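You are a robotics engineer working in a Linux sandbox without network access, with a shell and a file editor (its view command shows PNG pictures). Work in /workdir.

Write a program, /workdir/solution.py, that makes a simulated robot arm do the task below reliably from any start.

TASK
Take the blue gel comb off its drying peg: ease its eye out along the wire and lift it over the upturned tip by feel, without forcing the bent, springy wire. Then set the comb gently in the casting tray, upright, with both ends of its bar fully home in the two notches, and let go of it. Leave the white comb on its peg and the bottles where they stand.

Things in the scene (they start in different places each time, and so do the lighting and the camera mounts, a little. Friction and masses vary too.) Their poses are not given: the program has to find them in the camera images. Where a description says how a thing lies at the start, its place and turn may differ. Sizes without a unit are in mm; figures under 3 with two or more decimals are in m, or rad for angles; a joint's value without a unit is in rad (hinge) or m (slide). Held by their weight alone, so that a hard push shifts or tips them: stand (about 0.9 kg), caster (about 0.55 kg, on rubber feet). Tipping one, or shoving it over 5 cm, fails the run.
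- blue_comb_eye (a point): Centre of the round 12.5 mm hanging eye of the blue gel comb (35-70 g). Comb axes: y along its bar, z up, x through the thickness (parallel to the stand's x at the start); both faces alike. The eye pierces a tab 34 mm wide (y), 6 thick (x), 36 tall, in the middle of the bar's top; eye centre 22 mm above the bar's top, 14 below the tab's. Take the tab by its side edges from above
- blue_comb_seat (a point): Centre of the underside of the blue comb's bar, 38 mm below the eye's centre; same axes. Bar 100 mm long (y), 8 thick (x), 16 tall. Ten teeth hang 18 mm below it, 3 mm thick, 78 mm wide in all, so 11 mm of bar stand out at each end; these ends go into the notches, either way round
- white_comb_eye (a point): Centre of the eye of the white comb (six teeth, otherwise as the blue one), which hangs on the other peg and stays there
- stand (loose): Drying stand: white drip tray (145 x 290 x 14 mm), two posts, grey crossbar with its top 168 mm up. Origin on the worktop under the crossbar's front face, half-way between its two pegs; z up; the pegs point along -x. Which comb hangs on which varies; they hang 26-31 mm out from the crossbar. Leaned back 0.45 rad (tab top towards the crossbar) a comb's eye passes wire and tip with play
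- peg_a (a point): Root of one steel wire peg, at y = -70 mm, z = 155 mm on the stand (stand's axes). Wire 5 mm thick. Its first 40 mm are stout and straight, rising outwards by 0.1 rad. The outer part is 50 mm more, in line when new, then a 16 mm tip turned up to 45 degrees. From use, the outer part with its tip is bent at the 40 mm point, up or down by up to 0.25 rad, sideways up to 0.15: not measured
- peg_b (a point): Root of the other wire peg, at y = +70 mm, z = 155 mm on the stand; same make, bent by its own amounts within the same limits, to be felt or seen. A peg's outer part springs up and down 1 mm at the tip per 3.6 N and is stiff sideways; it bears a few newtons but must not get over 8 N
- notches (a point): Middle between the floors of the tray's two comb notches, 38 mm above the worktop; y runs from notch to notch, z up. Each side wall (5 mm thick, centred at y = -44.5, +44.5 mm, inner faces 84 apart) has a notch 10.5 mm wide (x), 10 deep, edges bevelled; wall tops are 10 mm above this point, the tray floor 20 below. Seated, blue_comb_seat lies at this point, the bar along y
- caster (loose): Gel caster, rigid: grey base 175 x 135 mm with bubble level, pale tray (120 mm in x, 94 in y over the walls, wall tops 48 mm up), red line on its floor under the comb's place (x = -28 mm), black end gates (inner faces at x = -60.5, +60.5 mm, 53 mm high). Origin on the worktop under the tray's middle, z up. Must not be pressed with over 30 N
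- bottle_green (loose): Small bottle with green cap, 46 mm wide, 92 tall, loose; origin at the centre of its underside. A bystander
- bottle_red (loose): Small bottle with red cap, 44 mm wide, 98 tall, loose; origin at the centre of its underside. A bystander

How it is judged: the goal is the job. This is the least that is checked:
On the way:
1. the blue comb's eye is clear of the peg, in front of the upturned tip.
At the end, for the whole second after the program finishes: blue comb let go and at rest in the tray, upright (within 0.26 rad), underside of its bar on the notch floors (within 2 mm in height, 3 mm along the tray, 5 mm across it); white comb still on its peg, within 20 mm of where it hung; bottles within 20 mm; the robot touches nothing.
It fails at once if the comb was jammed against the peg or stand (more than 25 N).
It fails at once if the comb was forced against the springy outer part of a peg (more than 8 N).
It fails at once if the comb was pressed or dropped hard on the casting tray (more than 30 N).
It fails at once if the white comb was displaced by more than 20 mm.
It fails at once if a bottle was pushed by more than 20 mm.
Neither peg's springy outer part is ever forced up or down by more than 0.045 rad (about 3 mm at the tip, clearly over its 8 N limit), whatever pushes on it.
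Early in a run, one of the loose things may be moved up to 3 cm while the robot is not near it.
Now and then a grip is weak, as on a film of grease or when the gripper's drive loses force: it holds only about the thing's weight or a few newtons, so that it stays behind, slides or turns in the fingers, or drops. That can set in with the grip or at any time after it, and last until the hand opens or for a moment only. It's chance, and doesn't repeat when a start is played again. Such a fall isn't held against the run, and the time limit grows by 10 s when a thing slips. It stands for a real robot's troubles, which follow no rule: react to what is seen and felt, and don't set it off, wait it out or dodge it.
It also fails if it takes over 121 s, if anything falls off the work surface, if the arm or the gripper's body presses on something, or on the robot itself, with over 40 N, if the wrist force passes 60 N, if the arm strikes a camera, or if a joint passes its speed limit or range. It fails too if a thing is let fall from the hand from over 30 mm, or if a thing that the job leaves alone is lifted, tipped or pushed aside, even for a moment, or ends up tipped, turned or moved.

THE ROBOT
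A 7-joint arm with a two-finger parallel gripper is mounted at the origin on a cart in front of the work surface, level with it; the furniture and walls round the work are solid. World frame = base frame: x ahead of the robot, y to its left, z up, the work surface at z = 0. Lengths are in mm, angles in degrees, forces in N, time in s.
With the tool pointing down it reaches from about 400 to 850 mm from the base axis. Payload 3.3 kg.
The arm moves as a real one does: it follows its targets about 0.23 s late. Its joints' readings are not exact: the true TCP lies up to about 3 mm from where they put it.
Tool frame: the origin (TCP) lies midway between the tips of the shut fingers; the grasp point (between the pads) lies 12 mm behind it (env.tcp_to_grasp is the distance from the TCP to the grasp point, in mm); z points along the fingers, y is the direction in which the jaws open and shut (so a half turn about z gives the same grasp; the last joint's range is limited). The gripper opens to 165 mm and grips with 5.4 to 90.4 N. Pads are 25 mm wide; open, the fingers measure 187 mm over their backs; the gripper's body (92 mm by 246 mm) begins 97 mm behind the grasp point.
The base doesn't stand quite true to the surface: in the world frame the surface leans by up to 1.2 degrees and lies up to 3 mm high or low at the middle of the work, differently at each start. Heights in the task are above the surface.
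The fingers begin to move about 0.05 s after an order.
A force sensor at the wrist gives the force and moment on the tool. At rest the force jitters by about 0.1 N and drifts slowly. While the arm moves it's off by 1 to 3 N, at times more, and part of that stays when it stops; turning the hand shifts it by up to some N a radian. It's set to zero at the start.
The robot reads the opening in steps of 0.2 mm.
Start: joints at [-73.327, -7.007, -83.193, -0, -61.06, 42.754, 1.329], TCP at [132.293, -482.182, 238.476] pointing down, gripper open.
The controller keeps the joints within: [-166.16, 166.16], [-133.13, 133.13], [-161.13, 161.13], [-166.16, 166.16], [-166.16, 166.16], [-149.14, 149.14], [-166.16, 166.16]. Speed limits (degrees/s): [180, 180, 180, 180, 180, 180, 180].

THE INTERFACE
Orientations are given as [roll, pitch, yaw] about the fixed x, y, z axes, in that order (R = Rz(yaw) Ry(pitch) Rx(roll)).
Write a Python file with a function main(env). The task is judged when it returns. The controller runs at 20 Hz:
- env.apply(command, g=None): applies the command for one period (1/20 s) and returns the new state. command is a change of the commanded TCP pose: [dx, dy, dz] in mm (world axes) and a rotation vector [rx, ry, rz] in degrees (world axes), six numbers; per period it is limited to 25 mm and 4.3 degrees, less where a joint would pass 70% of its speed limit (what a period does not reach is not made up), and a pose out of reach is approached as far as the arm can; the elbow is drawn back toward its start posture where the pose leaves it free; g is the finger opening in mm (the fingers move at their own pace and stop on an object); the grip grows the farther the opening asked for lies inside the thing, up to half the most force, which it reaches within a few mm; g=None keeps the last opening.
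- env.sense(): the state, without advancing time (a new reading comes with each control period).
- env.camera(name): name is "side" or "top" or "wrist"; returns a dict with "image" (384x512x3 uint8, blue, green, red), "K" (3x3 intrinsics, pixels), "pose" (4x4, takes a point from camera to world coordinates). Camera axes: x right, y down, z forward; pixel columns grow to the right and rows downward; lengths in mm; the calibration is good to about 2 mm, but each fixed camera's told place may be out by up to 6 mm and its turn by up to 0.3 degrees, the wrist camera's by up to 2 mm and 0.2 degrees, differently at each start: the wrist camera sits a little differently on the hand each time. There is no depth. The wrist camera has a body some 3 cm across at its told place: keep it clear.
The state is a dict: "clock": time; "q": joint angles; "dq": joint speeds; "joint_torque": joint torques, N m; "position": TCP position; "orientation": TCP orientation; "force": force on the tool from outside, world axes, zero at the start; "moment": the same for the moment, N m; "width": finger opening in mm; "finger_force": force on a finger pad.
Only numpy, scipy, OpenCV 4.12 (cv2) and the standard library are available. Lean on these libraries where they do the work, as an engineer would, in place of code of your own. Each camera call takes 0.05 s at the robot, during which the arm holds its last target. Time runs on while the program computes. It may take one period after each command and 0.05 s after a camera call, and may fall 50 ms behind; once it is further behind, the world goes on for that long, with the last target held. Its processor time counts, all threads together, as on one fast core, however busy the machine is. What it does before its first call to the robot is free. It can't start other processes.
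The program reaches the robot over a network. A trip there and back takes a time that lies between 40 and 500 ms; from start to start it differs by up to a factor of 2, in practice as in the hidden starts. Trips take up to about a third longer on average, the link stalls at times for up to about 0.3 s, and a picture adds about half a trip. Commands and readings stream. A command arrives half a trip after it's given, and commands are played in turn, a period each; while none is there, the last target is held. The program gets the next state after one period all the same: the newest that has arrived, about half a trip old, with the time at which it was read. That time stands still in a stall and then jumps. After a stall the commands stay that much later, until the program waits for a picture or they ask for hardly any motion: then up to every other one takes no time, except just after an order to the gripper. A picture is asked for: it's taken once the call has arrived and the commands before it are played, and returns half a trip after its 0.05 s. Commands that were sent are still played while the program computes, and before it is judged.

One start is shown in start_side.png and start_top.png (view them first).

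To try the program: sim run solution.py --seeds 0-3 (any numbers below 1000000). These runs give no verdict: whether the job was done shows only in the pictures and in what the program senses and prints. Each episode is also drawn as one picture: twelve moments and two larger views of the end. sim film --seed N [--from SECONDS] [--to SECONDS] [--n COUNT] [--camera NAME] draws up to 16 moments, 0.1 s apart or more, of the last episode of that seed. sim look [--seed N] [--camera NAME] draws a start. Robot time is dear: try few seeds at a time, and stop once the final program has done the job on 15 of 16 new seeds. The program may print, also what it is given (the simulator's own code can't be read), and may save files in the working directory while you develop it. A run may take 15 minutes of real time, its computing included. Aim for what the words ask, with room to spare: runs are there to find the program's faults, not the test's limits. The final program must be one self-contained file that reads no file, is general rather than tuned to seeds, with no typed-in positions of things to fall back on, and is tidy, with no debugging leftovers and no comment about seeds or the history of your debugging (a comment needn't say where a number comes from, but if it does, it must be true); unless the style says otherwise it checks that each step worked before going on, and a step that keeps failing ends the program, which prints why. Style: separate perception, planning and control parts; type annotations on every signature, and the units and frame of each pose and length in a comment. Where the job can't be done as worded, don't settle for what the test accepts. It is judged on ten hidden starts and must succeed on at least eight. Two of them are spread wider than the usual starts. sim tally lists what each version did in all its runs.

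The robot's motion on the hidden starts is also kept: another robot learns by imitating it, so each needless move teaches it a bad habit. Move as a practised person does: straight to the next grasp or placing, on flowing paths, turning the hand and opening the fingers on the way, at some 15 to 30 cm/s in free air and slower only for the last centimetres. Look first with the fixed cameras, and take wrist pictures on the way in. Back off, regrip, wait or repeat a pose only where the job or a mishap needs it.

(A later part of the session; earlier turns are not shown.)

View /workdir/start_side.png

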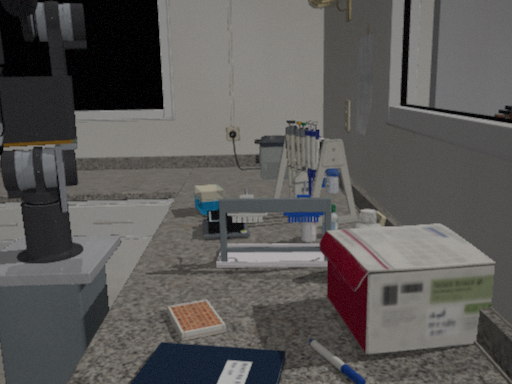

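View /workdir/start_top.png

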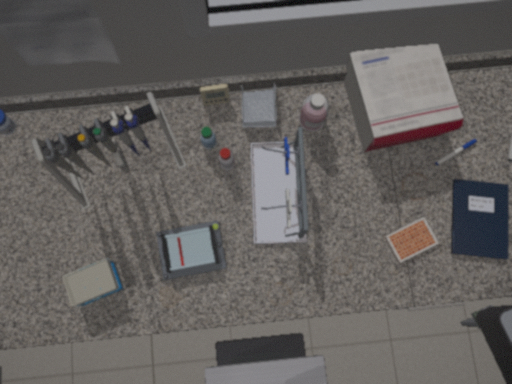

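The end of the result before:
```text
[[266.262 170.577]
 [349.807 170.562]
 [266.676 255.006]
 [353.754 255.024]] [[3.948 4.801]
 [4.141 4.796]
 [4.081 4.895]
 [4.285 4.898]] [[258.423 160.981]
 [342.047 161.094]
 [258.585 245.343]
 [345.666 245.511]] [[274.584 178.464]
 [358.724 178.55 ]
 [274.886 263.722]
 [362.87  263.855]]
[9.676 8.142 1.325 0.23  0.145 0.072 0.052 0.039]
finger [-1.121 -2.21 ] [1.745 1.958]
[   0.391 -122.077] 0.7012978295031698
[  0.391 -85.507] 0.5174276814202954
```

```bash
cd /workdir; python3 -c "
import numpy as np
from scipy.spatial.transform import Rotation as Rot
H=np.load('cal.npz')['Hs'].mean(0);K=np.array([[419.444,0,255.277],[0,419.444,189.234],[0,0,1]])
import pickle,glob
d=pickle.load(open(sorted(glob.glob('d/p2_*'))[0],'rb'));p=d['pics'][3];s=p['state'];R=Rot.from_euler('xyz',s['orientation'],degrees=True).as_matrix()
t=R.T@(p['pose'][:3,3]-s['position']);Rc=R.T@p['pose'][:3,:3];print(t,Rot.from_matrix(Rc).as_euler('xyz',degrees=True))
d=(Rc@np.linalg.solve(K,np.c_[H,np.ones(4)].T)).T
for z in (-134,-135,-132):print(z,t+d*((z-t[2])/d[:,2:]))
d=pickle.load(open(glob.glob('d/probe_*')[0],'rb'));s=d['s'];p=d['wrist'];R=Rot.from_euler('xyz',s['orientation'],degrees=True).as_matrix()
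t=R.T@(p['pose'][:3,3]-s['position']);Rc=R.T@p['pose'][:3,:3];print(t,Rot.from_matrix(Rc).as_euler('xyz',degrees=True))
"
```

```text
[ -72.23189658   10.14175087 -210.59468622] [-1.27087323e+01 -2.96221310e-02 -8.99327245e+01]
-134 [[ -58.50075687    8.16158027 -134.        ]
 [ -58.48694855   -7.32023237 -134.        ]
 [ -41.87208921    8.00486477 -134.        ]
 [ -41.85194174   -8.89101064 -134.        ]]
-135 [[ -58.680027      8.18743285 -135.        ]
 [ -58.66639896   -7.09225332 -135.        ]
 [ -42.26845884    8.03276339 -135.        ]
 [ -42.24857441   -8.64252393 -135.        ]]
-132 [[ -58.1422166     8.1098751  -132.        ]
 [ -58.12804773   -7.77619045 -132.        ]
 [ -41.07934995    7.94906753 -132.        ]
 [ -41.0586764    -9.38798405 -132.        ]]
[ -72.23011361   10.13072677 -210.59822573] [-1.27111682e+01 -2.83725499e-02 -8.99331926e+01]
```

```bash
cd /workdir; mkdir -p src; cat > src/a_head.py <<'E'
"""Take the blue gel comb off its drying peg and seat it in the casting tray.

Units: mm, rad, N, s, unless a name or comment says otherwise.
A pose is a 4x4 matrix that takes points from the named frame to the world (= robot base) frame.
Frames:
  tool   origin at the TCP, z along the fingers, y along the jaws' travel
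  comb   origin at the eye's centre, y along the bar, z up, -x towards the peg's tip
  peg    origin at the wire's root, axes as the stand's (the wire points along -x)
  notch  origin midway between the notch floors, y from notch to notch, z up
"""
from __future__ import annotations

from dataclasses import dataclass
from typing import Any, Callable, Iterator, Sequence

import cv2
import numpy as np
from scipy.interpolate import CubicSpline
from scipy.ndimage import gaussian_filter1d, map_coordinates
from scipy.optimize import least_squares
from scipy.spatial.transform import Rotation

Array = np.ndarray
cv2.setNumThreads(1)

# ----------------------------------------------------------------------------------------------
# Geometry
# ----------------------------------------------------------------------------------------------

# The comb's boxes as (lowest corner, highest corner); comb frame, mm.
TAB = ((-3.0, -17.0, -22.0), (3.0, 17.0, 14.0))
BAR = ((-4.0, -50.0, -38.0), (4.0, 50.0, -22.0))
TEETH = ((-1.5, -39.0, -56.0), (1.5, 39.0, -38.0))
TAB_WIDTH = 34.0           # mm
TOOTH_PITCH = 8.0          # mm
SEAT_BELOW_EYE = 38.0      # mm
EYE_PLAY = 3.75            # mm between the wire's axis and the eye's centre when they touch

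WIRE_RADIUS = 2.5          # mm
WIRE_LENGTHS = (40.0, 50.0, 16.0)   # mm: stout part, outer part, tip
WIRE_RISE = 0.1            # rad, stout part above the horizontal
TIP_RISE = np.pi / 4       # rad, tip of an unbent wire above the horizontal
PEG_HEIGHT = 155.0         # mm above the worktop
PEG_OFFSET = 70.0          # mm from the stand's middle
CROSSBAR_ABOVE_PEG = 13.0  # mm
HANG_DISTANCE = 28.5       # mm from the crossbar, middle of the range
EYE_HEIGHT = 154.0         # mm above the worktop, hanging

NOTCH_HEIGHT = 38.0        # mm above the worktop
NOTCH_DEPTH = 10.0         # mm
RED_LINE = ((-3.5, -39.0, -20.0), (3.5, 39.0, -20.0))   # notch frame, mm

UP = np.array([0.0, 0.0, 1.0])


class StepFailed(Exception):
    """A step did not work and cannot be mended; the message says why."""


def pose_of(position: Sequence[float], roll: float = 0.0, pitch: float = 0.0,
            yaw: float = 0.0) -> Array:
    """Pose from a position (mm) and angles about the fixed x, y, z axes (rad)."""
    pose = np.eye(4)
    pose[:3, :3] = Rotation.from_euler("xyz", [roll, pitch, yaw]).as_matrix()
    pose[:3, 3] = position
    return pose


def small_pose(change: Array) -> Array:
    """Pose from a translation (mm) followed by a rotation vector (rad), six numbers."""
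    pose = np.eye(4)
    pose[:3, :3] = cv2.Rodrigues(np.array(change[3:6], float))[0]
    pose[:3, 3] = change[:3]
    return pose


def shifted(pose: Array, offset: Array) -> Array:
    """The pose moved by an offset (world axes, mm)."""
    moved = pose.copy()
    moved[:3, 3] += offset
    return moved


def transform(pose: Array, points: Array) -> Array:
    """Points (..., 3; mm) taken from the pose's frame to its parent frame."""
    return np.asarray(points) @ pose[:3, :3].T + pose[:3, 3]


def unit(vectors: Array) -> Array:
    """Vectors scaled to length one along the last axis."""
    return vectors / np.maximum(np.linalg.norm(vectors, axis=-1, keepdims=True), 1e-9)


def yaw_of(pose: Array) -> float:
    """Heading (rad) of a pose, read from its y axis so that leaning does not change it."""
    return float(np.arctan2(-pose[0, 1], pose[1, 1]))


def turn_between(start: Array, end: Array) -> Array:
    """Rotation vector (world axes, rad) that turns one pose into the other."""
    return Rotation.from_matrix(end[:3, :3] @ start[:3, :3].T).as_rotvec()


def corners_of(box: Sequence[Sequence[float]]) -> Array:
    """The distinct corners (n, 3) of a box, in the box's frame and units."""
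    return np.unique(np.array(np.meshgrid(*zip(*box))).reshape(3, -1).T, axis=0)


def wire_points(bend_up: float, bend_side: float) -> Array:
    """Root, bend, knee and end (4, 3; peg frame, mm) of a wire bent by two angles (rad)."""
    rise = np.array([WIRE_RISE, WIRE_RISE + bend_up, TIP_RISE + bend_up])
    side = np.array([0.0, bend_side, bend_side])
    along = np.c_[-np.cos(rise) * np.cos(side), np.cos(rise) * np.sin(side), np.sin(rise)]
    return np.vstack([np.zeros(3), np.cumsum(along * np.c_[list(WIRE_LENGTHS)], axis=0)])


def along_wire(points: Array, stations: Array) -> tuple[Array, Array]:
    """Places (mm) and directions on a wire at distances from its root, continued past its ends."""
    starts = np.r_[0.0, np.cumsum(WIRE_LENGTHS[:2])]
    part = np.clip(np.searchsorted(starts, stations, side="right") - 1, 0, 2)
    directions = unit(np.diff(points, axis=0))[part]
    return points[part] + directions * (stations - starts[part])[:, None], directions


@dataclass
class Peg:
    """A measured peg."""
    pose: Array        # peg frame -> world, mm
    bend_up: float     # rad
    bend_side: float   # rad

    def points(self) -> Array:
        """Root, bend, knee and end of the wire; world, mm."""
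        return transform(self.pose, wire_points(self.bend_up, self.bend_side))

    def nearest(self, point: Array) -> tuple[float, float]:
        """Station (mm from the root) nearest to a world point, and the distance to it (mm)."""
        stations = np.arange(0.0, sum(WIRE_LENGTHS), 0.2)
        gaps = np.linalg.norm(along_wire(self.points(), stations)[0] - point, axis=1)
        return float(stations[gaps.argmin()]), float(gaps.min())


E
cat > src/b_perc.py <<'E'
# ----------------------------------------------------------------------------------------------
# Perception
# ----------------------------------------------------------------------------------------------

# The wrist camera's told pose in the tool frame (mm, rad).
CAMERA_IN_TOOL = pose_of((-72.23, 10.13, -210.60), *np.radians([-12.711, -0.028, -89.933]))
# The four holes of the plate on the hand, as a camera exactly at its told pose sees them
# (camera frame, mm), and the plate's outline in that camera's picture (pixels).
PLATE_HOLES = np.array([[2.10, -3.57, 80.32], [18.10, -3.58, 80.32],
                        [2.09, 12.09, 77.07], [18.09, 12.09, 77.07]])
PLATE_OUTLINE = np.array([[234, 140], [382, 140], [392, 300], [234, 300]])
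HAND_BODY_ROW = 272        # pixels; the hand fills the picture below this row


@dataclass
class View:
    """A picture with its calibration."""
    image: Array   # rows x columns x (blue, green, red), float32
    K: Array       # intrinsics, pixels
    pose: Array    # camera frame -> world, mm
    free: Array    # rows x columns; False where the hand hides the scene
    tool: Array    # tool frame -> world when a wrist picture was taken, mm

    def project(self, points: Array) -> Array:
        """World points (..., 3; mm) to pixels (..., 2)."""
        seen = (points - self.pose[:3, 3]) @ self.pose[:3, :3] @ self.K.T
        return seen[..., :2] / seen[..., 2:]

    def on_level(self, pixels: Array, height: float) -> Array:
        """World points (n, 3; mm) where the pixels' rays meet the level z = height."""
        rays = np.c_[pixels, np.ones(len(pixels))] @ np.linalg.inv(self.K).T @ self.pose[:3, :3].T
        return self.pose[:3, 3] + rays * (height - self.pose[2, 3]) / rays[:, 2:]

    def sees(self, pixels: Array) -> Array:
        """Whether pixels (..., 2) lie in the picture and clear of the hand."""
        return sample(self.free.astype(np.float32), pixels) > 0.99

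    def excess(self, channel: int) -> Array:
        """By how many grey levels a colour channel exceeds the mean of the other two."""
        return 1.5 * self.image[..., channel] - 0.5 * self.image.sum(axis=2)

    def coloured(self, channel: int) -> Array:
        """Mask of the pixels that are strongly blue (channel 0) or red (channel 2)."""
        others = np.delete(self.image, channel, axis=2).max(axis=2)
        own = self.image[..., channel]
        return (own - others > 0.25 * (own + 15.0)) & self.free


def sample(image: Array, pixels: Array) -> Array:
    """Values of a one-channel image at pixels (..., 2); zero outside it."""
    return map_coordinates(image, [pixels[..., 1], pixels[..., 0]], order=1)


def fixed_view(shot: dict[str, Any]) -> View:
    """View from a fixed camera's picture."""
    image = shot["image"].astype(np.float32)
    return View(image, shot["K"], shot["pose"], np.ones(image.shape[:2], bool), np.eye(4))


def find_plate_holes(image: Array, expected: Array) -> Array:
    """Centres (4, 2; pixels) of the plate's dark holes near the expected pixels."""
    grey = cv2.GaussianBlur(image.mean(axis=2), (0, 0), 0.7)
    plate = cv2.morphologyEx(grey, cv2.MORPH_CLOSE,
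                             cv2.getStructuringElement(cv2.MORPH_ELLIPSE, (19, 19)))
    dark = 1.0 - grey / (plate + 1.0)
    spots = cv2.GaussianBlur(dark, (0, 0), 3.0)
    expected, reach = expected.round().astype(int), 16
    votes = sum(spots[v - reach:v + reach + 1, u - reach:u + reach + 1] for u, v in expected)
    shift = np.array(np.unravel_index(votes.argmax(), votes.shape))[::-1] - reach
    rows, columns = np.mgrid[-10:11, -10:11]
    centres = []
    for u, v in expected + shift:
        weight = np.clip((dark[v - 10:v + 11, u - 10:u + 11] - 0.15) / 0.2, 1e-6, 1.0)
        weight *= rows ** 2 + columns ** 2 < 90
        centres.append([u + np.average(columns, weights=weight),
                        v + np.average(rows, weights=weight)])
    return np.array(centres)


def measure_mount(shot: dict[str, Any]) -> Array:
    """The wrist camera's true frame in its told frame (mm), from the holes in the hand's plate."""
    def holes(change: Array) -> Array:
        seen = transform(np.linalg.inv(small_pose(change)), PLATE_HOLES) @ shot["K"].T
        return seen[:, :2] / seen[:, 2:]

    found = find_plate_holes(shot["image"].astype(np.float32), holes(np.zeros(6)))
    spread = np.array([1.0, 1.0, 1.0, 0.002, 0.002, 0.002])   # mm, rad
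    fit = least_squares(lambda x: np.r_[(holes(x * spread) - found).ravel() / 0.2, x],
                        np.zeros(6), loss="soft_l1")
    return small_pose(fit.x * spread)


def wrist_view(shot: dict[str, Any], mount: Array, opening: float) -> View:
    """View from a wrist picture, given the measured mount and the fingers' opening (mm)."""
    image = shot["image"].astype(np.float32)
    tool = shot["pose"] @ np.linalg.inv(CAMERA_IN_TOOL)
    view = View(image, shot["K"], shot["pose"] @ mount, np.ones(image.shape[:2], bool), tool)
    hand = np.zeros(image.shape[:2], np.uint8)
    hand[HAND_BODY_ROW:] = 1
    plate_shift = -mount[:2, 3] * view.K[0, 0] / PLATE_HOLES[0, 2]
    cv2.fillConvexPoly(hand, (PLATE_OUTLINE + plate_shift).round().astype(np.int32), 1)
    for side in (-1.0, 1.0):
        finger = corners_of(((-14.0, opening / 2 - 1.5, -100.0), (14.0, opening / 2 + 12.0, 1.0)))
        pixels = view.project(transform(tool, finger * [1.0, side, 1.0]))
        cv2.fillConvexPoly(hand, cv2.convexHull(pixels.round().astype(np.int32)), 1)
    view.free = hand == 0
    return view


@dataclass
class Edges:
    """Model points on edges, and where the picture shows those edges."""
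    points: Array    # (n, 3) model frame, mm
    normals: Array   # (n, 2) across the edge in the picture
    found: Array     # (n, 2) pixels
    sought: int      # number of points that should have been visible

    def misses(self, view: View, pose: Array) -> Array:
        """Distances (pixels) from the posed model's edges to the found ones."""
        return np.sum((view.project(transform(pose, self.points)) - self.found) * self.normals, 1)


def peak_offsets(scores: Array, offsets: Array) -> tuple[Array, Array]:
    """For each row of scores, the interpolated offset of its highest inner peak, and its height."""
    left, middle, right = scores[:, :-2], scores[:, 1:-1], scores[:, 2:]
    peaks = np.where((middle >= left) & (middle >= right), middle, 0.0)
    at = np.arange(len(scores)), peaks.argmax(axis=1)
    fraction = 0.5 * (right[at] - left[at]) / np.maximum(2 * middle[at] - left[at] - right[at], 1e-6)
    return offsets[at[1] + 1] + np.clip(fraction, -1, 1) * (offsets[1] - offsets[0]), peaks[at]


def find_edges(view: View, feature: Array, pose: Array, points: Array, normals: Array,
               reach: float, least_step: float) -> Edges:
    """Look up to `reach` pixels along the normals for the steepest fall of a feature image."""
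    pixels = view.project(transform(pose, points))
    seen = view.sees(pixels + 2.0 * normals) & view.sees(pixels - 2.0 * normals)
    points, normals, pixels = points[seen], normals[seen], pixels[seen]
    offsets = np.arange(-reach - 1.0, reach + 1.1, 0.5)
    probes = pixels[:, None] + offsets[:, None] * normals[:, None]
    step = 0.75 * normals[:, None]
    fall = (sample(feature, probes - step) - sample(feature, probes + step)) * view.sees(probes)
    best, height = peak_offsets(fall, offsets)
    good = height > least_step
    return Edges(points[good], normals[good], (pixels + best[:, None] * normals)[good], len(points))


def outline(view: View, pose: Array, boxes: Sequence[Any]) -> tuple[Array, Array]:
    """Points (model frame, mm) on the silhouette of posed boxes, with outward picture normals."""
    hulls, points, normals, owners = [], [], [], []
    for number, box in enumerate(boxes):
        corners = corners_of(box)
        pixels = view.project(transform(pose, corners)).astype(np.float32)
        order = cv2.convexHull(pixels, returnPoints=False).ravel()
        hulls.append(pixels[order])
        for a, b in zip(order, np.roll(order, -1)):
            span = pixels[b] - pixels[a]
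            count = int(np.linalg.norm(span) / 3.0)
            shares = (np.arange(count) + 0.5) / max(count, 1)
            width = abs(corners[b, 1] - corners[a, 1])
            if box is TEETH and width > 0:
                shares = 0.5 + (np.arange(10) - 4.5) * TOOTH_PITCH / width
            points += list(corners[a] + shares[:, None] * (corners[b] - corners[a]))
            normals += [unit(np.array([span[1], -span[0]]))] * len(shares)
            owners += [number] * len(shares)
    points, normals = np.reshape(points, (-1, 3)), np.reshape(normals, (-1, 2))
    outside = view.project(transform(pose, points)) + normals
    keep = np.array([all(cv2.pointPolygonTest(hull, pixel, False) < 0
                         for other, hull in enumerate(hulls) if other != owner)
                     for pixel, owner in zip(outside.tolist(), owners)], bool)
    return points[keep], normals[keep]


@dataclass
class Fit:
    """A pose fitted to pictures."""
    pose: Array      # model frame -> world, mm
    support: float   # share of the visible outline that was found where the pose puts it
    count: int       # number of such outline points in the poorest view


def fit_outline(views: Sequence[View], channel: int, boxes: Sequence[Any], start: Array,
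                spread: Sequence[float], reaches: Sequence[float] = (6.0, 3.0, 1.5)) -> Fit:
    """Fit a coloured thing's silhouette. `spread` is how far (model axes; mm, rad) the true pose
    may lie from the start. Views before the last may be slightly displaced by the arm's errors."""
    features = [cv2.GaussianBlur(view.excess(channel), (0, 0), 0.6) for view in views]
    scale = np.r_[spread, np.full(3 * (len(views) - 1), 0.3)]

    def poses(x: Array) -> list[Array]:
        pose = start @ small_pose(x[:6] * scale[:6])
        return [shifted(pose, slack) for slack in (x * scale)[6:].reshape(-1, 3)] + [pose]

    def misses(x: Array) -> list[Array]:
        return [e.misses(view, pose) for e, view, pose in zip(edges, views, poses(x))]

    x = np.zeros(len(scale))
    for reach in reaches:
        edges = [find_edges(view, feature, pose, *outline(view, pose, boxes), reach, 6.0)
                 for view, feature, pose in zip(views, features, poses(x))]
        x = least_squares(lambda x: np.r_[soften(np.concatenate(misses(x)), reach / 4) / 0.5, x],
                          x, max_nfev=8, xtol=1e-3, ftol=1e-3).x
    counts = [int(np.sum(np.abs(miss) < 1.0)) for miss in misses(x)]
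    return Fit(poses(x)[-1], sum(counts) / max(sum(e.sought for e in edges), 1), min(counts))


def soften(misses: Array, scale: float) -> Array:
    """Residuals whose squares grow only slowly beyond `scale` (Cauchy loss)."""
    return np.sign(misses) * scale * np.sqrt(np.log1p((misses / scale) ** 2))


def slide_onto(view: View, channel: int, boxes: Sequence[Any], pose: Array,
               reach: float) -> tuple[Array, float]:
    """Move a pose level, by up to `reach` mm, to where its silhouette best covers the colour.
    Also returns the match: 1 for a full cover with a clear border."""
    corners = [view.project(transform(pose, corners_of(box))) for box in boxes]
    origin = np.floor(np.vstack(corners).min(axis=0)) - 6
    size = np.ceil(np.vstack(corners).max(axis=0) - origin).astype(int) + 6
    shape = np.zeros(size[::-1], np.float32)
    for pixels in corners:
        cv2.fillConvexPoly(shape, cv2.convexHull((pixels - origin).round().astype(np.int32)), 1.0)
    border = cv2.dilate(shape, np.ones((9, 9), np.uint8)) - shape
    colour = view.coloured(channel).astype(np.float32)
    distance = np.linalg.norm(pose[:3, 3] - view.pose[:3, 3])
    margin = int(reach * view.K[0, 0] / distance) + 1
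    crop = np.array([[1.0, 0.0, margin - origin[0]], [0.0, 1.0, margin - origin[1]]])
    colour, hidden = (cv2.warpAffine(image, crop, tuple(size + 2 * margin), borderValue=beyond)
                      for image, beyond in ((colour, 0.0), (1.0 - view.free.astype(np.float32), 1.0)))
    scores = (cv2.matchTemplate(colour, shape - border, cv2.TM_CCORR)
              + 0.4 * cv2.matchTemplate(hidden, shape, cv2.TM_CCORR))
    _, best, _, place = cv2.minMaxLoc(scores)
    middle = transform(pose, np.mean(boxes[0], axis=0))
    target = view.on_level(view.project(middle[None]) + np.array(place) - margin, middle[2])[0]
    return shifted(pose, target - middle), best / shape.sum()


def long_blobs(view: View, channel: int, height: float) -> Iterator[tuple[Array, float, float]]:
    """Coloured blobs laid on the level z = height: pose (y along the blob), length, width (mm)."""
    count, labels, stats, _ = cv2.connectedComponentsWithStats(view.coloured(channel).astype(np.uint8))
    for label in np.flatnonzero(stats[1:, cv2.CC_STAT_AREA] >= 15) + 1:
        points = view.on_level(np.argwhere(labels == label)[:, ::-1], height)
        variances, axes = np.linalg.eigh(np.cov(points[:, :2].T))
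        width, length = np.sqrt(12.0 * np.maximum(variances, 0.0))
        yield pose_of(points.mean(axis=0), yaw=np.arctan2(-axes[0, 1], axes[1, 1])), length, width


def plainness(view: View, pose: Array, box: Sequence[Sequence[float]]) -> float:
    """Share of a level patch (pose's frame, mm) that is pale and smooth, unlike the worktop."""
    grey = np.log(cv2.GaussianBlur(view.image.mean(axis=2), (0, 0), 0.7) + 10.0)
    rough = cv2.morphologyEx(grey, cv2.MORPH_GRADIENT, np.ones((3, 3), np.uint8))
    plain = ((rough < 0.06) & (grey > np.median(grey))).astype(np.float32)
    (x0, y0, z), (x1, y1, _) = box
    grid = np.stack(np.meshgrid(np.arange(x0, x1, 3.0), np.arange(y0, y1, 3.0), [z]), axis=-1)
    return float(sample(plain, view.project(transform(pose, grid))).mean())


def spot_hanging_comb(top: View) -> Array | None:
    """Rough pose of the blue comb from above: a blue bar over the stand's plain drip tray."""
    best, best_score = None, 0.15
    for blob, length, width in long_blobs(top, 0, EYE_HEIGHT - 25.0):
        if not (45.0 < length < 130.0 and width < 30.0):
            continue
        for half_turn in (0.0, np.pi):
            pose = blob @ pose_of((0.0, 0.0, 25.0), yaw=half_turn)
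            for middle in (-PEG_OFFSET, PEG_OFFSET):
                tray = ((-80.0, middle - 130.0, -145.0), (0.0, middle + 130.0, -145.0))
                score = plainness(top, pose, tray)
                if score > best_score:
                    best, best_score = pose, score
    if best is None:
        return None
    return fit_outline([top], 0, (BAR, TAB), best, (10.0, 10.0, 0.1, 1e-3, 1e-3, 0.1), (3.0, 1.5)).pose


def spot_notches(top: View, heading: float) -> Array | None:
    """Rough notch pose from above, from the red line on the tray's pale floor; of the two ways
    round, the one nearer to the heading (rad)."""
    best, best_score = None, 0.1
    for blob, length, width in long_blobs(top, 2, NOTCH_HEIGHT + RED_LINE[0][2]):
        if 50.0 < length < 100.0 and width < 16.0:
            score = plainness(top, blob, ((-30.0, -35.0, 0.0), (30.0, 35.0, 0.0)))
            if score > best_score:
                best, best_score = blob, score
    if best is None:
        return None
    half_turn = np.pi if np.cos(yaw_of(best) - heading) < 0 else 0.0
    return best @ pose_of((0.0, 0.0, -RED_LINE[0][2]), yaw=half_turn)


def locate_comb(views: Sequence[View], guess: Array, reach: float) -> Fit:
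    """The comb's pose from wrist views; it lies within `reach` mm of the guess."""
    boxes = (BAR, TAB, TEETH)
    start, _ = slide_onto(views[-1], 0, boxes, guess, reach)
    return fit_outline(views, 0, boxes, start, (8.0, 8.0, 4.0, 0.03, 0.1, 0.1), (8.0, 4.0, 2.0, 1.5))


def locate_notches(view: View, guess: Array) -> Fit:
    """The notch pose from a wrist view of the red line."""
    turned = [slide_onto(view, 2, (RED_LINE,), guess @ pose_of((0, 0, 0), yaw=yaw), 60.0)
              for yaw in np.arange(-0.24, 0.25, 0.06)]
    start = max(turned, key=lambda match: match[1])[0]
    return fit_outline([view], 2, (RED_LINE,), start, (8.0, 8.0, 3.0, 1e-3, 1e-3, 0.1))


class WireImage:
    """How much the places of one view look like the middle of the wire."""

    def __init__(self, view: View, peg: Array) -> None:
        """`peg` is the peg's rough pose (world, mm)."""
        self.view = view
        middle = transform(peg, [-65.0, 0.0, 6.0])
        across = unit(np.cross(peg[:3, 0], middle - view.pose[:3, 3]))
        self.radius = np.diff(view.project(np.array([middle, middle + WIRE_RADIUS * across])), axis=0)[0]
        self.normal = unit(self.radius)
        smooth = cv2.GaussianBlur(np.log(view.image + 10.0), (0, 0), sigmaX=0.6, sigmaY=1.5)
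        slope = sum(self.normal[k] * cv2.Sobel(smooth, cv2.CV_32F, 1 - k, k, scale=0.125)
                    for k in (0, 1))
        strength = np.linalg.norm(slope, axis=2)
        self.edge = np.log1p(strength / 0.03) * view.free

    def score(self, pixels: Array) -> Array:
        """High where edges lie one wire radius to both sides of the pixels (..., 2)."""
        left, right = (sample(self.edge, pixels + side * self.radius) for side in (-1.0, 1.0))
        return np.sqrt(left * right)


def measure_peg(views: Sequence[View], comb: Array) -> tuple[Peg, float]:
    """Shape and pose of the wire that the comb hangs on, from two wrist views taken from
    opposite sides of it. Also returns the share of the wire confirmed in the poorer view."""
    level = pose_of(transform(comb, [0.0, 0.0, EYE_PLAY]), yaw=yaw_of(comb))

    def peg_of(x: Array) -> Peg:
        # x: bend up, bend sideways (rad), distance out, shift in y and z (mm), turn (rad)
        pose = level @ small_pose(np.array([0.0, x[3], x[4], 0.0, 0.0, x[5]]))
        root = transform(pose, [x[2], 0.0, -x[2] * np.tan(WIRE_RISE)])
        return Peg(shifted(pose, root - pose[:3, 3]), x[0], x[1])

    prior = np.array([0.0, 0.0, HANG_DISTANCE, 0.0, 0.0, 0.0])
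    spread = np.array([0.3, 0.2, 2.5, 0.4, 0.4, 0.02])
    images = [WireImage(view, peg_of(prior).pose) for view in views]
    stations = np.r_[8.0:18.0:2.0, 40.0:89.0:2.0, 92.0:105.0:1.5]

    grid = [(up, side) for up in np.arange(-0.32, 0.33, 0.02) for side in np.arange(-0.2, 0.21, 0.01)]
    shapes = np.array([along_wire(wire_points(*bends), stations)[0] for bends in grid])
    shapes = transform(peg_of(prior).pose, shapes)
    scores = sum(image.score(image.view.project(shapes)).sum(axis=1) for image in images)
    x = np.r_[grid[int(scores.argmax())], prior[2:]]

    crossbar = np.array([[0.0, side * y, CROSSBAR_ABOVE_PEG]
                         for side in (-1, 1) for y in np.arange(14.0, 55.0, 3.0)])
    shades = [-cv2.GaussianBlur(np.log(view.image.mean(axis=2) + 10.0), (0, 0), 0.7) for view in views]

    def wire_pixels(x: Array, view: View) -> Array:
        return view.project(along_wire(peg_of(x).points(), stations)[0])

    def wire_misses(x: Array) -> list[Array]:
        return [((wire_pixels(x, image.view) - pixels) @ image.normal)[good]
                for image, (pixels, good) in zip(images, middles)]

    def residuals(x: Array) -> Array:
        pose = peg_of(x).pose
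        bar_misses = [edge.misses(view, pose) for edge, view in zip(bar_edges, views)]
        return np.r_[soften(np.concatenate(wire_misses(x) + bar_misses), 0.5) / 0.5,
                     (x - prior) / spread]

    for reach in (2.0, 1.5, 1.0):
        offsets = np.arange(-reach - 0.5, reach + 0.6, 0.5)
        middles, bar_edges, pose = [], [], peg_of(x).pose
        for image, shade in zip(images, shades):
            pixels = wire_pixels(x, image.view)
            best, height = peak_offsets(image.score(pixels[:, None] + offsets[:, None] * image.normal),
                                        offsets)
            middles.append((pixels + best[:, None] * image.normal, height > 0.5))
            inward = unit(np.diff(image.view.project(transform(pose, [[0, 0, 13], [5, 0, 13]])), axis=0))
            bar_edges.append(find_edges(image.view, shade, pose, crossbar,
                                        np.repeat(inward, len(crossbar), axis=0), 2.5 * reach, 0.04))
        x = least_squares(residuals, x, x_scale=spread, max_nfev=8, xtol=1e-3, ftol=1e-3).x
    support = min(np.sum(np.abs(miss) < 0.8) for miss in wire_misses(x)) / len(stations)
    return peg_of(x), float(support)


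E
cat > tv.py <<'E'
import pickle,glob,time,sys
open('_p.py','w').write(open('src/a_head.py').read()+open('src/b_perc.py').read())
from _p import *
np.set_printoptions(precision=2,suppress=True,linewidth=170)
def eul(p): return np.r_[p[:3,3],Rotation.from_matrix(p[:3,:3]).as_euler('xyz',degrees=True)]
def draw(v,pts,c0,size=(110,200),Z=3):
    x0,y0=int(c0[0]-size[0]),int(max(0,c0[1]-size[1]+30))
    M=np.array([[Z,0,-x0*Z],[0,Z,-y0*Z]],float)
    im=cv2.warpAffine(np.clip(v.image*1.4,0,255).astype(np.uint8),M,(size[0]*2*Z*4//5+60,(size[1]+40)*Z),flags=cv2.INTER_CUBIC)
    for p in v.project(pts): cv2.circle(im,tuple(((p-[x0,y0])*Z*16).astype(int)),14,(0,255,255),-1,cv2.LINE_AA,4)
    return im
def drawpeg(v,comb,peg):
    w=along_wire(peg.points(),np.arange(0,106.1,2))
    n=unit(np.cross(w[1],w[0]-v.pose[:3,3]))*2.5
    pts=np.vstack([transform(comb,outline(v,comb,(BAR,TAB,TEETH))[0]),w[0]+n,w[0]-n,transform(peg.pose,[[0,y,13] for y in range(-54,55,4)])])
    return draw(v,pts,v.project(comb[:3,3])+[10,0],(90,170))
if __name__=='__main__':
  rows=[]
  for f in sorted(glob.glob('d/p2_*')):
    P=pickle.load(open(f,'rb'))['pics'];t=time.process_time()
    top=fixed_view(P[0]);c0=spot_hanging_comb(top);n0=spot_notches(top,yaw_of(c0));t1=time.process_time()
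    m=measure_mount(P[3]);V=[wrist_view(p,m,p['state']['width']) for p in P[2:]]
    print(f,'mounts',[eul(measure_mount(p)) for p in P[3:5]]);t2=time.process_time()
    print(' top',eul(c0))
    for k in range(3):
        F=locate_comb([V[k]],c0,60);print(' v',k,eul(F.pose),round(F.support,2),F.count)
    t3=time.process_time()
    for k in (0,1):
      t4=time.process_time()
      F=locate_comb([V[k],V[2]],F.pose,20);print(' both',eul(F.pose),round(F.support,2),F.count);t5=time.process_time()
      peg,s=measure_peg([V[k],V[2]],F.pose);t6=time.process_time();print('   peg',eul(peg.pose),round(peg.bend_up,3),round(peg.bend_side,3),s,peg.nearest(F.pose[:3,3]),peg.points()[2]-F.pose[:3,3])
    N=locate_notches(V[3],n0);print(' notch',eul(n0),eul(N.pose),N.support,N.count);t7=time.process_time()
    print(' t',np.array([t1-t,(t3-t2)/3,t5-t4,t6-t5,t7-t6]))
    rows.append(np.vstack([drawpeg(V[1],F.pose,peg),drawpeg(V[2],F.pose,peg)]))
  cv2.imwrite('z.png',np.hstack(rows))
E
OMP_NUM_THREADS=1 python3 tv.py
```

```text
d/p2_2132045.pkl mounts [array([-0.94, -1.06,  0.22,  0.02,  0.  ,  0.08]), array([-0.94, -1.06,  0.19,  0.02,  0.  ,  0.09])]
 top [ 636.07 -120.52  154.     -0.      0.   -104.18]
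 v 0 [ 637.26 -121.98  140.93   -0.41    3.38 -104.3 ] 0.79 75
 v 1 [ 635.65 -121.71  143.74   -0.63    3.03 -104.12] 0.75 71
 v 2 [ 630.02 -117.72  150.61   -0.02    3.73 -104.01] 0.79 89
 both [ 630.71 -117.62  152.8     0.22    3.46 -104.22] 0.7 67
   peg [ 623.67 -145.6   154.81    0.      0.   -104.56] 0.236 -0.058 0.5641025641025641 (28.6, 4.893614981143451) [12.17 56.84 22.48]
 both [ 630.65 -117.61  152.64    0.14    3.35 -104.24] 0.69 65
   peg [ 623.41 -145.48  154.26    0.      0.   -104.73] 0.257 -0.055 0.6410256410256411 (28.400000000000002, 4.48753832582933) [12.3  56.52 23.07]
 notch [ 472.8   191.99   38.      0.      0.   -107.93] [ 471.13  176.3    48.77    0.     -0.   -108.33] 1.0 76
 t [0.09 0.03 0.04 0.11 0.11]
d/p2_2132297.pkl mounts [array([ 1.14, -0.77, -0.19,  0.01,  0.01,  0.03]), array([ 1.14, -0.77, -0.18,  0.01,  0.01,  0.04])]
 top [504.3  -85.73 154.     0.     0.   -77.03]
 v 0 [513.17 -94.68 150.82  -1.33   3.2  -78.9 ] 0.67 65
 v 1 [513.11 -94.67 151.2   -1.65   3.27 -78.44] 0.68 63
 v 2 [509.09 -93.07 151.53  -0.23   3.12 -77.68] 0.89 58
 both [509.43 -92.89 152.85  -0.09   2.67 -78.51] 0.66 53
   peg [ 514.68 -122.29  153.58    0.      0.    -79.46] -0.024 -0.11 0.5384615384615384 (29.6, 3.713474236565771) [-16.48  57.44   8.53]
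 both [509.42 -92.86 152.93  -0.11   2.61 -78.4 ] 0.65 47
   peg [ 514.9  -122.05  154.02    0.      0.    -79.3 ] -0.031 -0.112 0.5384615384615384 (29.400000000000002, 4.0544110568271865) [-16.58  57.59   8.52]
 notch [518.45 242.42  38.     0.     0.   -81.23] [545.29 227.33  44.38   0.    -0.   -81.64] 1.0 76
 t [0.06 0.03 0.05 0.12 0.1 ]
d/p2_2132464.pkl mounts [array([-0.81, -0.31,  1.36,  0.01, -0.01,  0.05]), array([-0.83, -0.32,  1.34,  0.01, -0.  ,  0.06])]
 top [610.81 -98.85 154.    -0.     0.   -93.82]
 v 0 [615.24 -98.01 142.73  -1.09   2.84 -94.64] 0.73 69
 v 1 [616.   -98.51 140.9   -1.06   2.67 -94.02] 0.78 73
 v 2 [607.33 -95.23 151.29  -0.33   2.23 -92.48] 0.64 68
 both [608.16 -95.   153.97  -0.11   1.74 -93.09] 0.51 43
   peg [ 605.66 -126.05  154.26    0.      0.    -93.82] 0.144 0.086 0.38461538461538464 (31.0, 3.4206575701085953) [ 7.55 56.62 16.34]
 both [608.11 -95.   153.85  -0.12   2.01 -92.83] 0.58 57
   peg [ 605.87 -126.04  154.31    0.      0.    -93.89] 0.249 0.109 0.41025641025641024 (31.0, 3.5593170525791655) [ 8.72 54.92 21.55]
 notch [453.81 203.78  38.     0.     0.   -86.97] [476.94 204.2   47.31   0.     0.   -86.11] 1.0 77
 t [0.06 0.03 0.05 0.12 0.11]
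d/p2_2132657.pkl mounts [array([ 0.99, -0.82, -1.53,  0.02,  0.02,  0.04]), array([ 0.97, -0.84, -1.59,  0.02,  0.01, -0.02])]
 top [ 383.68 -245.14  154.     -0.      0.    -78.87]
 v 0 [ 390.21 -248.62  149.82   -0.91    2.7   -80.18] 0.92 88
 v 1 [ 390.05 -248.72  150.15   -0.81    2.79  -80.29] 0.91 86
 v 2 [ 385.87 -246.38  153.67   -0.18    3.68  -78.82] 0.83 75
 both [ 386.05 -246.39  154.38   -0.08    2.86  -80.27] 0.76 63
   peg [ 391.64 -274.4   156.59    0.      0.    -79.39] 0.025 0.062 0.6410256410256411 (28.200000000000003, 5.06386131559771) [-7.83 60.35 12.42]
 both [ 386.07 -246.42  154.45   -0.07    2.87  -80.36] 0.76 64
   peg [ 391.58 -274.49  156.39    0.      0.    -79.41] 0.028 0.063 0.6153846153846154 (28.200000000000003, 4.795990705014483) [-7.82 60.28 12.33]
 notch [431.72 166.94  38.     0.     0.   -98.06] [439.45 145.55  37.53   0.     0.   -98.08] 0.96 72
 t [0.06 0.03 0.05 0.11 0.11]
d/p2_2132823.pkl mounts [array([-0.58, -1.22, -0.98,  0.01, -0.01, -0.04]), array([-0.58, -1.22, -0.97,  0.01, -0.01, -0.04])]
 top [ 386.97 -198.98  154.      0.      0.   -103.51]
 v 0 [ 399.61 -200.35  145.6    -0.87    2.29 -104.2 ] 0.73 69
 v 1 [ 399.82 -201.41  146.03   -1.22    2.39 -104.16] 0.75 71
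 v 2 [ 395.12 -197.85  146.82    1.01    3.04 -104.28] 0.93 94
 both [ 395.73 -197.65  149.25    1.37    2.76 -104.4 ] 0.79 63
   peg [ 388.38 -223.96  150.58    0.      0.   -105.07] -0.107 0.117 0.38461538461538464 (27.0, 4.061635102393597) [21.55 58.55  4.95]
 both [ 395.76 -197.68  149.39    1.39    2.78 -104.45] 0.78 63
   peg [ 388.38 -225.66  150.77    0.      0.   -104.14] -0.086 0.138 0.3333333333333333 (28.6, 4.280192381487302) [21.11 56.95  6.07]
 notch [459.87 262.88  38.     0.     0.   -72.75] [465.73 293.98  39.17  -0.     0.   -72.91] 1.0 76
 t [0.09 0.03 0.05 0.12 0.1 ]
```

View /workdir/z.png

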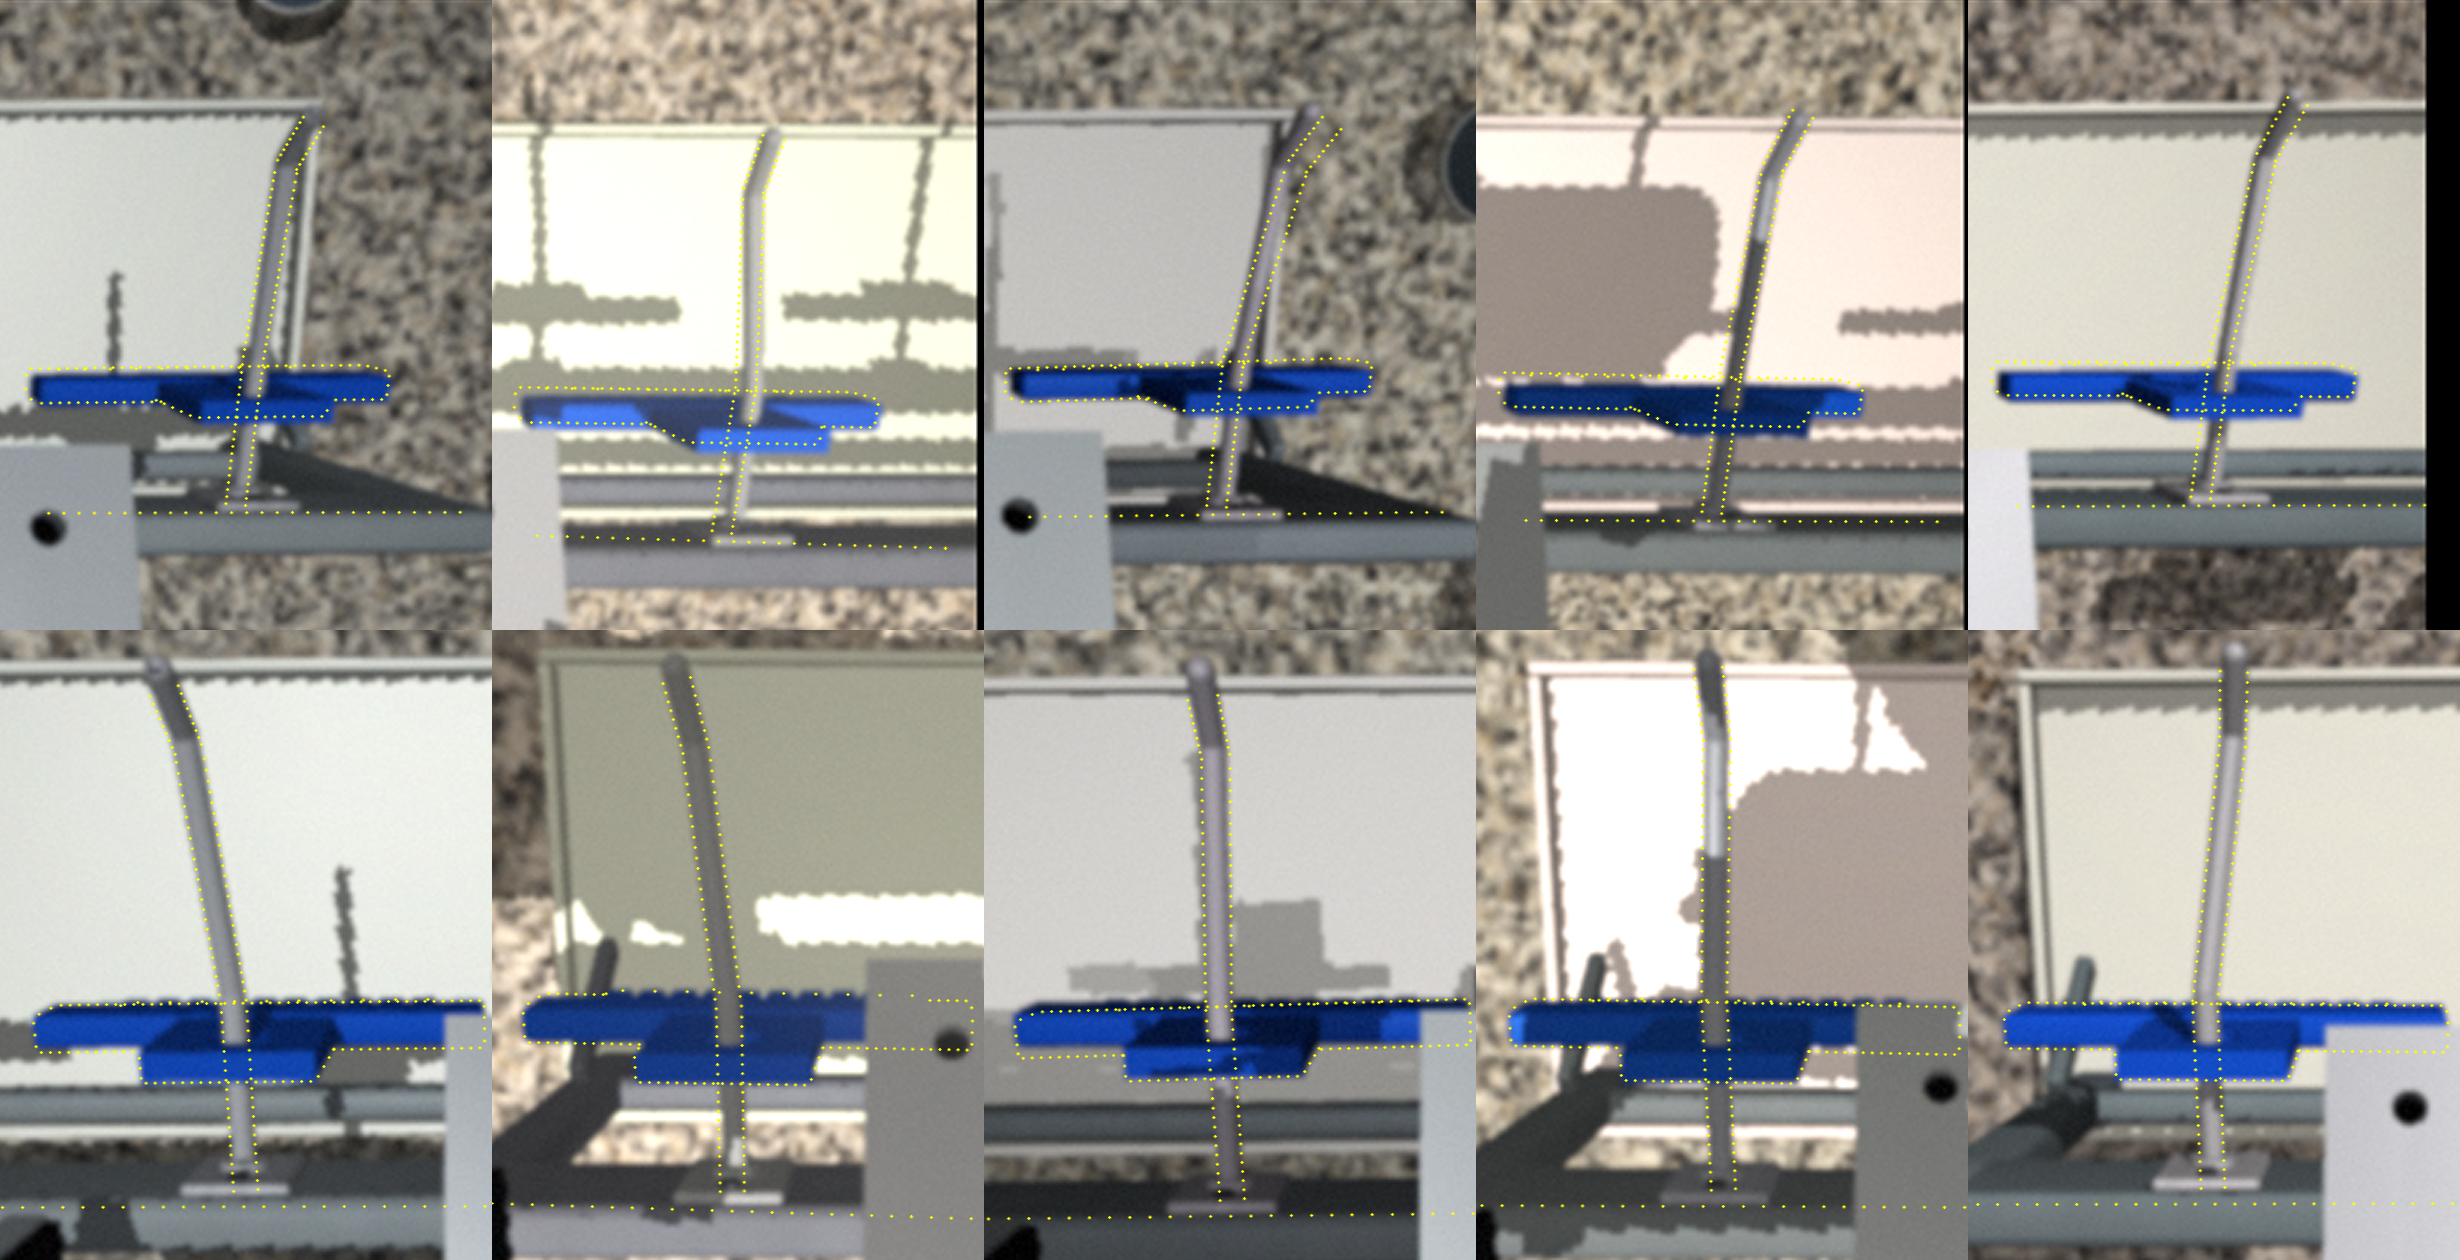

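```bash
cd /workdir; cat > dist.py <<'E'
from tv import *
sift=cv2.SIFT_create(contrastThreshold=0.02)
for f in sorted(glob.glob('d/p2_*')):
    P=pickle.load(open(f,'rb'))['pics'];m=measure_mount(P[3]);V=[wrist_view(p,m,p['state']['width']) for p in P[2:]]
    for a,b in ((1,2),(0,2)):
        A,B=V[a],V[b]
        ks=[sift.detectAndCompute(cv2.cvtColor(v.image.astype(np.uint8),6),v.free.astype(np.uint8)) for v in (A,B)]
        M=[x for x,y in cv2.BFMatcher().knnMatch(ks[0][1],ks[1][1],k=2) if x.distance<.75*y.distance]
        pa=np.array([ks[0][0][x.queryIdx].pt for x in M])-.25;pb=np.array([ks[1][0][x.trainIdx].pt for x in M])-.25
        ok=np.linalg.norm(A.on_level(pa,0)-B.on_level(pb,0),axis=1)<15;pa,pb=pa[ok],pb[ok]
        c=A.K[:2,2];fo=A.K[0,0]
        def und(p,k):
            q=(p-c)/fo;return c+fo*q*(1+k*(q**2).sum(1,keepdims=True))
        def res(x):
            import copy
            B2=copy.copy(B);B2.pose=B.pose@small_pose(np.r_[x[4:7],x[7:10]/500])
            w=A.on_level(und(pa,x[0]),0);
            for _ in range(2):
                h=x[1]+(w[:,:2]-w[:,:2].mean(0))@x[2:4];w=A.pose[:3,3]+(w-A.pose[:3,3])*((h-A.pose[2,3])/(w[:,2]-A.pose[2,3]))[:,None]
            return np.r_[(B2.project(w)-und(pb,x[0])).ravel()/.3,x[4:]/.5,x[2:4]/.02]
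        r=least_squares(res,np.zeros(10),loss='cauchy');r0=least_squares(lambda x:res(np.r_[0,x]),np.zeros(9),loss='cauchy')
        print(f,a,len(pa),'k %.4f'%r.x[0],r.x[1],np.degrees(r.x[2:4]),r.x[4:],'cost',round(r.cost),round(r0.cost))
E
python3 dist.py
```

```text
d/p2_2132045.pkl 1 272 k 0.0002 2.6063903474502106 [-0.15  0.7 ] [-0.06  1.78  0.21 -0.16  0.   -0.22] cost 87 87
d/p2_2132045.pkl 0 235 k -0.0002 2.6912555099849107 [-0.22  0.66] [-0.02  1.97  0.1  -0.04  0.03 -0.15] cost 78 78
d/p2_2132297.pkl 1 254 k -0.0013 4.925279495754218 [-1.14  0.09] [ 0.12  2.44 -0.33 -0.23  0.03 -0.11] cost 66 66
d/p2_2132297.pkl 0 277 k -0.0007 4.900879829504768 [-1.06  0.09] [ 0.1   2.45 -0.21 -0.22  0.06 -0.16] cost 71 71
d/p2_2132464.pkl 1 255 k -0.0003 2.3054075110775174 [-0.89  0.25] [ 0.08  2.07 -0.15 -0.12  0.05 -0.2 ] cost 76 76
d/p2_2132464.pkl 0 237 k -0.0004 2.5649856437692478 [-0.86  0.24] [ 0.06  2.08 -0.09 -0.18  0.02 -0.11] cost 67 67
d/p2_2132657.pkl 1 97 k -0.0009 4.418968044130404 [-0.9   0.54] [-0.02  2.86  0.07 -0.11 -0.   -0.07] cost 27 27
d/p2_2132657.pkl 0 114 k -0.0010 4.208322284620479 [-0.52  0.2 ] [ 0.07  0.16 -0.11 -3.22  0.05 -0.3 ] cost 28 28
d/p2_2132823.pkl 1 284 k 0.0009 -1.4496847083965216 [ 0.59 -0.16] [ 0.12  2.55 -0.82 -0.02  0.04 -0.4 ] cost 62 62
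d/p2_2132823.pkl 0 260 k 0.0031 -1.2734412689338837 [0.73 0.16] [ 0.15  1.37 -0.64 -0.1   0.02 -2.76] cost 95 96
```

```bash
cd /workdir; cat plib.py > probe.py; cat >> probe.py <<'E'
def main(env):
    a=A(env)
    try: run(a)
    finally: a.save('p3')
def run(a):
    def look(p,R):
        a.move(p,R,v=280);a.wait(16);a.pic('wrist');print(a.pics[-1]['state']['q'])
    a.move([400,-200,300],down(185),v=280)
    R=down(270)
    look([480,-30,290],R)
    look([480,-30,205],R)
    look([580,-30,205],R)
    look([580,40,205],R)
    look([580,-30,205],R)
    look([480,-30,205],R)
    look([480,-30,205],down(290))
    look([480,-30,205],R)
    look([480,-30,205],Rot.from_euler('x',20,degrees=True)*R)
E
sim run probe.py --seeds 11
cat > sfm.py <<'E'
from tv import *
import copy
sift=cv2.SIFT_create(contrastThreshold=0.02)
P=pickle.load(open('d/p3.pkl','rb'))['pics'];m=measure_mount(P[0]);V=[wrist_view(p,m,p['state']['width']) for p in P]
ks=[sift.detectAndCompute(cv2.cvtColor(v.image.astype(np.uint8),6),v.free.astype(np.uint8)) for v in V]
pairs=[]
for a in range(len(V)):
  for b in range(a):
    M=[x for x,y in cv2.BFMatcher().knnMatch(ks[a][1],ks[b][1],k=2) if x.distance<.75*y.distance]
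    pa=np.array([ks[a][0][x.queryIdx].pt for x in M])-.25;pb=np.array([ks[b][0][x.trainIdx].pt for x in M])-.25
    ok=np.linalg.norm(V[a].on_level(pa,0)-V[b].on_level(pb,0),axis=1)<12
    if ok.sum()<30: continue
    pa,pb=pa[ok],pb[ok];_,i=cv2.findHomography(pa,pb,cv2.RANSAC,0.8);i=np.flatnonzero(i)[::3];pairs.append((a,b,pa[i],pb[i]))
n=len(V)
def res(x,fit):
    W=[];Pl=np.linalg.inv(small_pose(np.r_[0,0,x[0],x[1]/500,x[2]/500,0])@np.eye(4))
    for k,v in enumerate(V):
        w=copy.copy(v);e=x[6+6*k:12+6*k];p=v.pose.copy();p[:3,:3]=cv2.Rodrigues(np.radians(e[3:]))[0]@p[:3,:3];p[:3,3]+=e[:3];w.pose=Pl@p
        w.K=v.K+fit*np.array([[x[3],0,x[4]],[0,x[3],x[5]],[0,0,0]]);W.append(w)
    return np.r_[np.concatenate([(W[b].project(W[a].on_level(pa,0))-pb).ravel() for a,b,pa,pb in pairs])/.3,x[6:].reshape(-1,6)[:,:3].ravel(),x[6:].reshape(-1,6)[:,3:].ravel(),x[3:6]/20]
for fit in (0,1):
  r=least_squares(res,np.zeros(6+6*n),loss='soft_l1',args=(fit,),max_nfev=40);print(r.cost,r.x[:6]);print(r.x[6:].reshape(-1,6))
print([eul(v.tool) for v in V])
E
python3 sfm.py
```

```text
seed 11: ran (23.57 s)
  peaks (forces smoothed over 0.04 s; joint_speed as a share of its limit): {'wrist_N': 2.34, 'joint_speed': 0.21}
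  printed:
    [ -2.59  -8.84 -78.74   0.24 -63.21  46.9  -92.24]
    [ -2.52  -9.96 -89.01   0.22 -61.48  39.47 -92.33]
    [ -2.09   4.17 -76.3    0.22 -55.86  43.68 -91.9 ]
    [  4.8    4.21 -76.26   0.19 -55.85  43.68 -84.93]
    [ -2.08   4.17 -76.29   0.22 -55.87  43.66 -91.9 ]
    [ -2.53  -9.94 -89.01   0.22 -61.49  39.38 -92.33]
    [  -2.53   -9.89  -89.01    0.22  -61.49   39.53 -112.32]
    [ -2.53  -9.94 -88.96   0.22 -61.46  39.49 -92.33]
    [ -21.87   -5.67  -87.45   19.4   -62.23   42.94 -107.75]
seed 11 drawn, picture: /workdir/pics/film_12_11.png
1 run
2975.0687011740965 [-7.36 -2.93 -3.18  0.    0.   -0.  ]
[[-0.29  0.19  0.12 -0.05  0.18  0.35]
 [-0.1   0.05 -0.08 -0.03  0.18  0.37]
 [ 0.13 -0.44  0.16 -0.02  0.18  0.38]
 [ 0.52 -0.4   0.22 -0.03  0.16  0.38]
 [ 0.15 -0.47  0.16 -0.02  0.18  0.38]
 [-0.07  0.07 -0.09 -0.04  0.19  0.37]
 [ 0.19  0.11 -0.03 -0.09  0.21  0.38]
 [-0.09  0.11 -0.09 -0.04  0.19  0.37]
 [-0.43  0.9  -0.41 -0.03  0.01  0.44]]
2974.0950683562687 [-7.66 -2.81 -3.14  1.14  0.18  0.05]
[[-0.21  0.28  0.17 -0.05  0.18  0.34]
 [-0.02  0.11 -0.09 -0.04  0.18  0.36]
 [ 0.02 -0.4   0.17 -0.03  0.17  0.36]
 [ 0.44 -0.46  0.26 -0.04  0.16  0.37]
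 [ 0.04 -0.43  0.17 -0.03  0.18  0.36]
 [-0.01  0.12 -0.1  -0.05  0.18  0.36]
 [ 0.15  0.23 -0.05 -0.09  0.19  0.36]
 [-0.02  0.17 -0.1  -0.05  0.18  0.36]
 [-0.38  0.3  -0.43  0.01  0.    0.43]]
[array([479.25, -31.74, 292.59, 179.99,   0.22, -90.37]), array([ 479.43,  -30.86,  207.79, -179.98,    0.22,  -90.15]), array([ 579.26,  -30.93,  207.66, -180.  ,    0.21,  -90.15]), array([579.24,  37.48, 207.62, 179.99,   0.19, -90.43]), array([ 579.65,  -30.63,  207.67, -179.96,    0.21,  -90.12]), array([ 480.67,  -30.98,  207.49, -179.82,    0.21,  -90.15]), array([478.84, -30.9 , 207.35, 179.97,   0.24, -70.17]), array([479.64, -30.93, 207.85, 180.  ,   0.21, -90.16]), array([479.38, -30.81, 207.58, 179.95,  20.2 , -90.15])]
```

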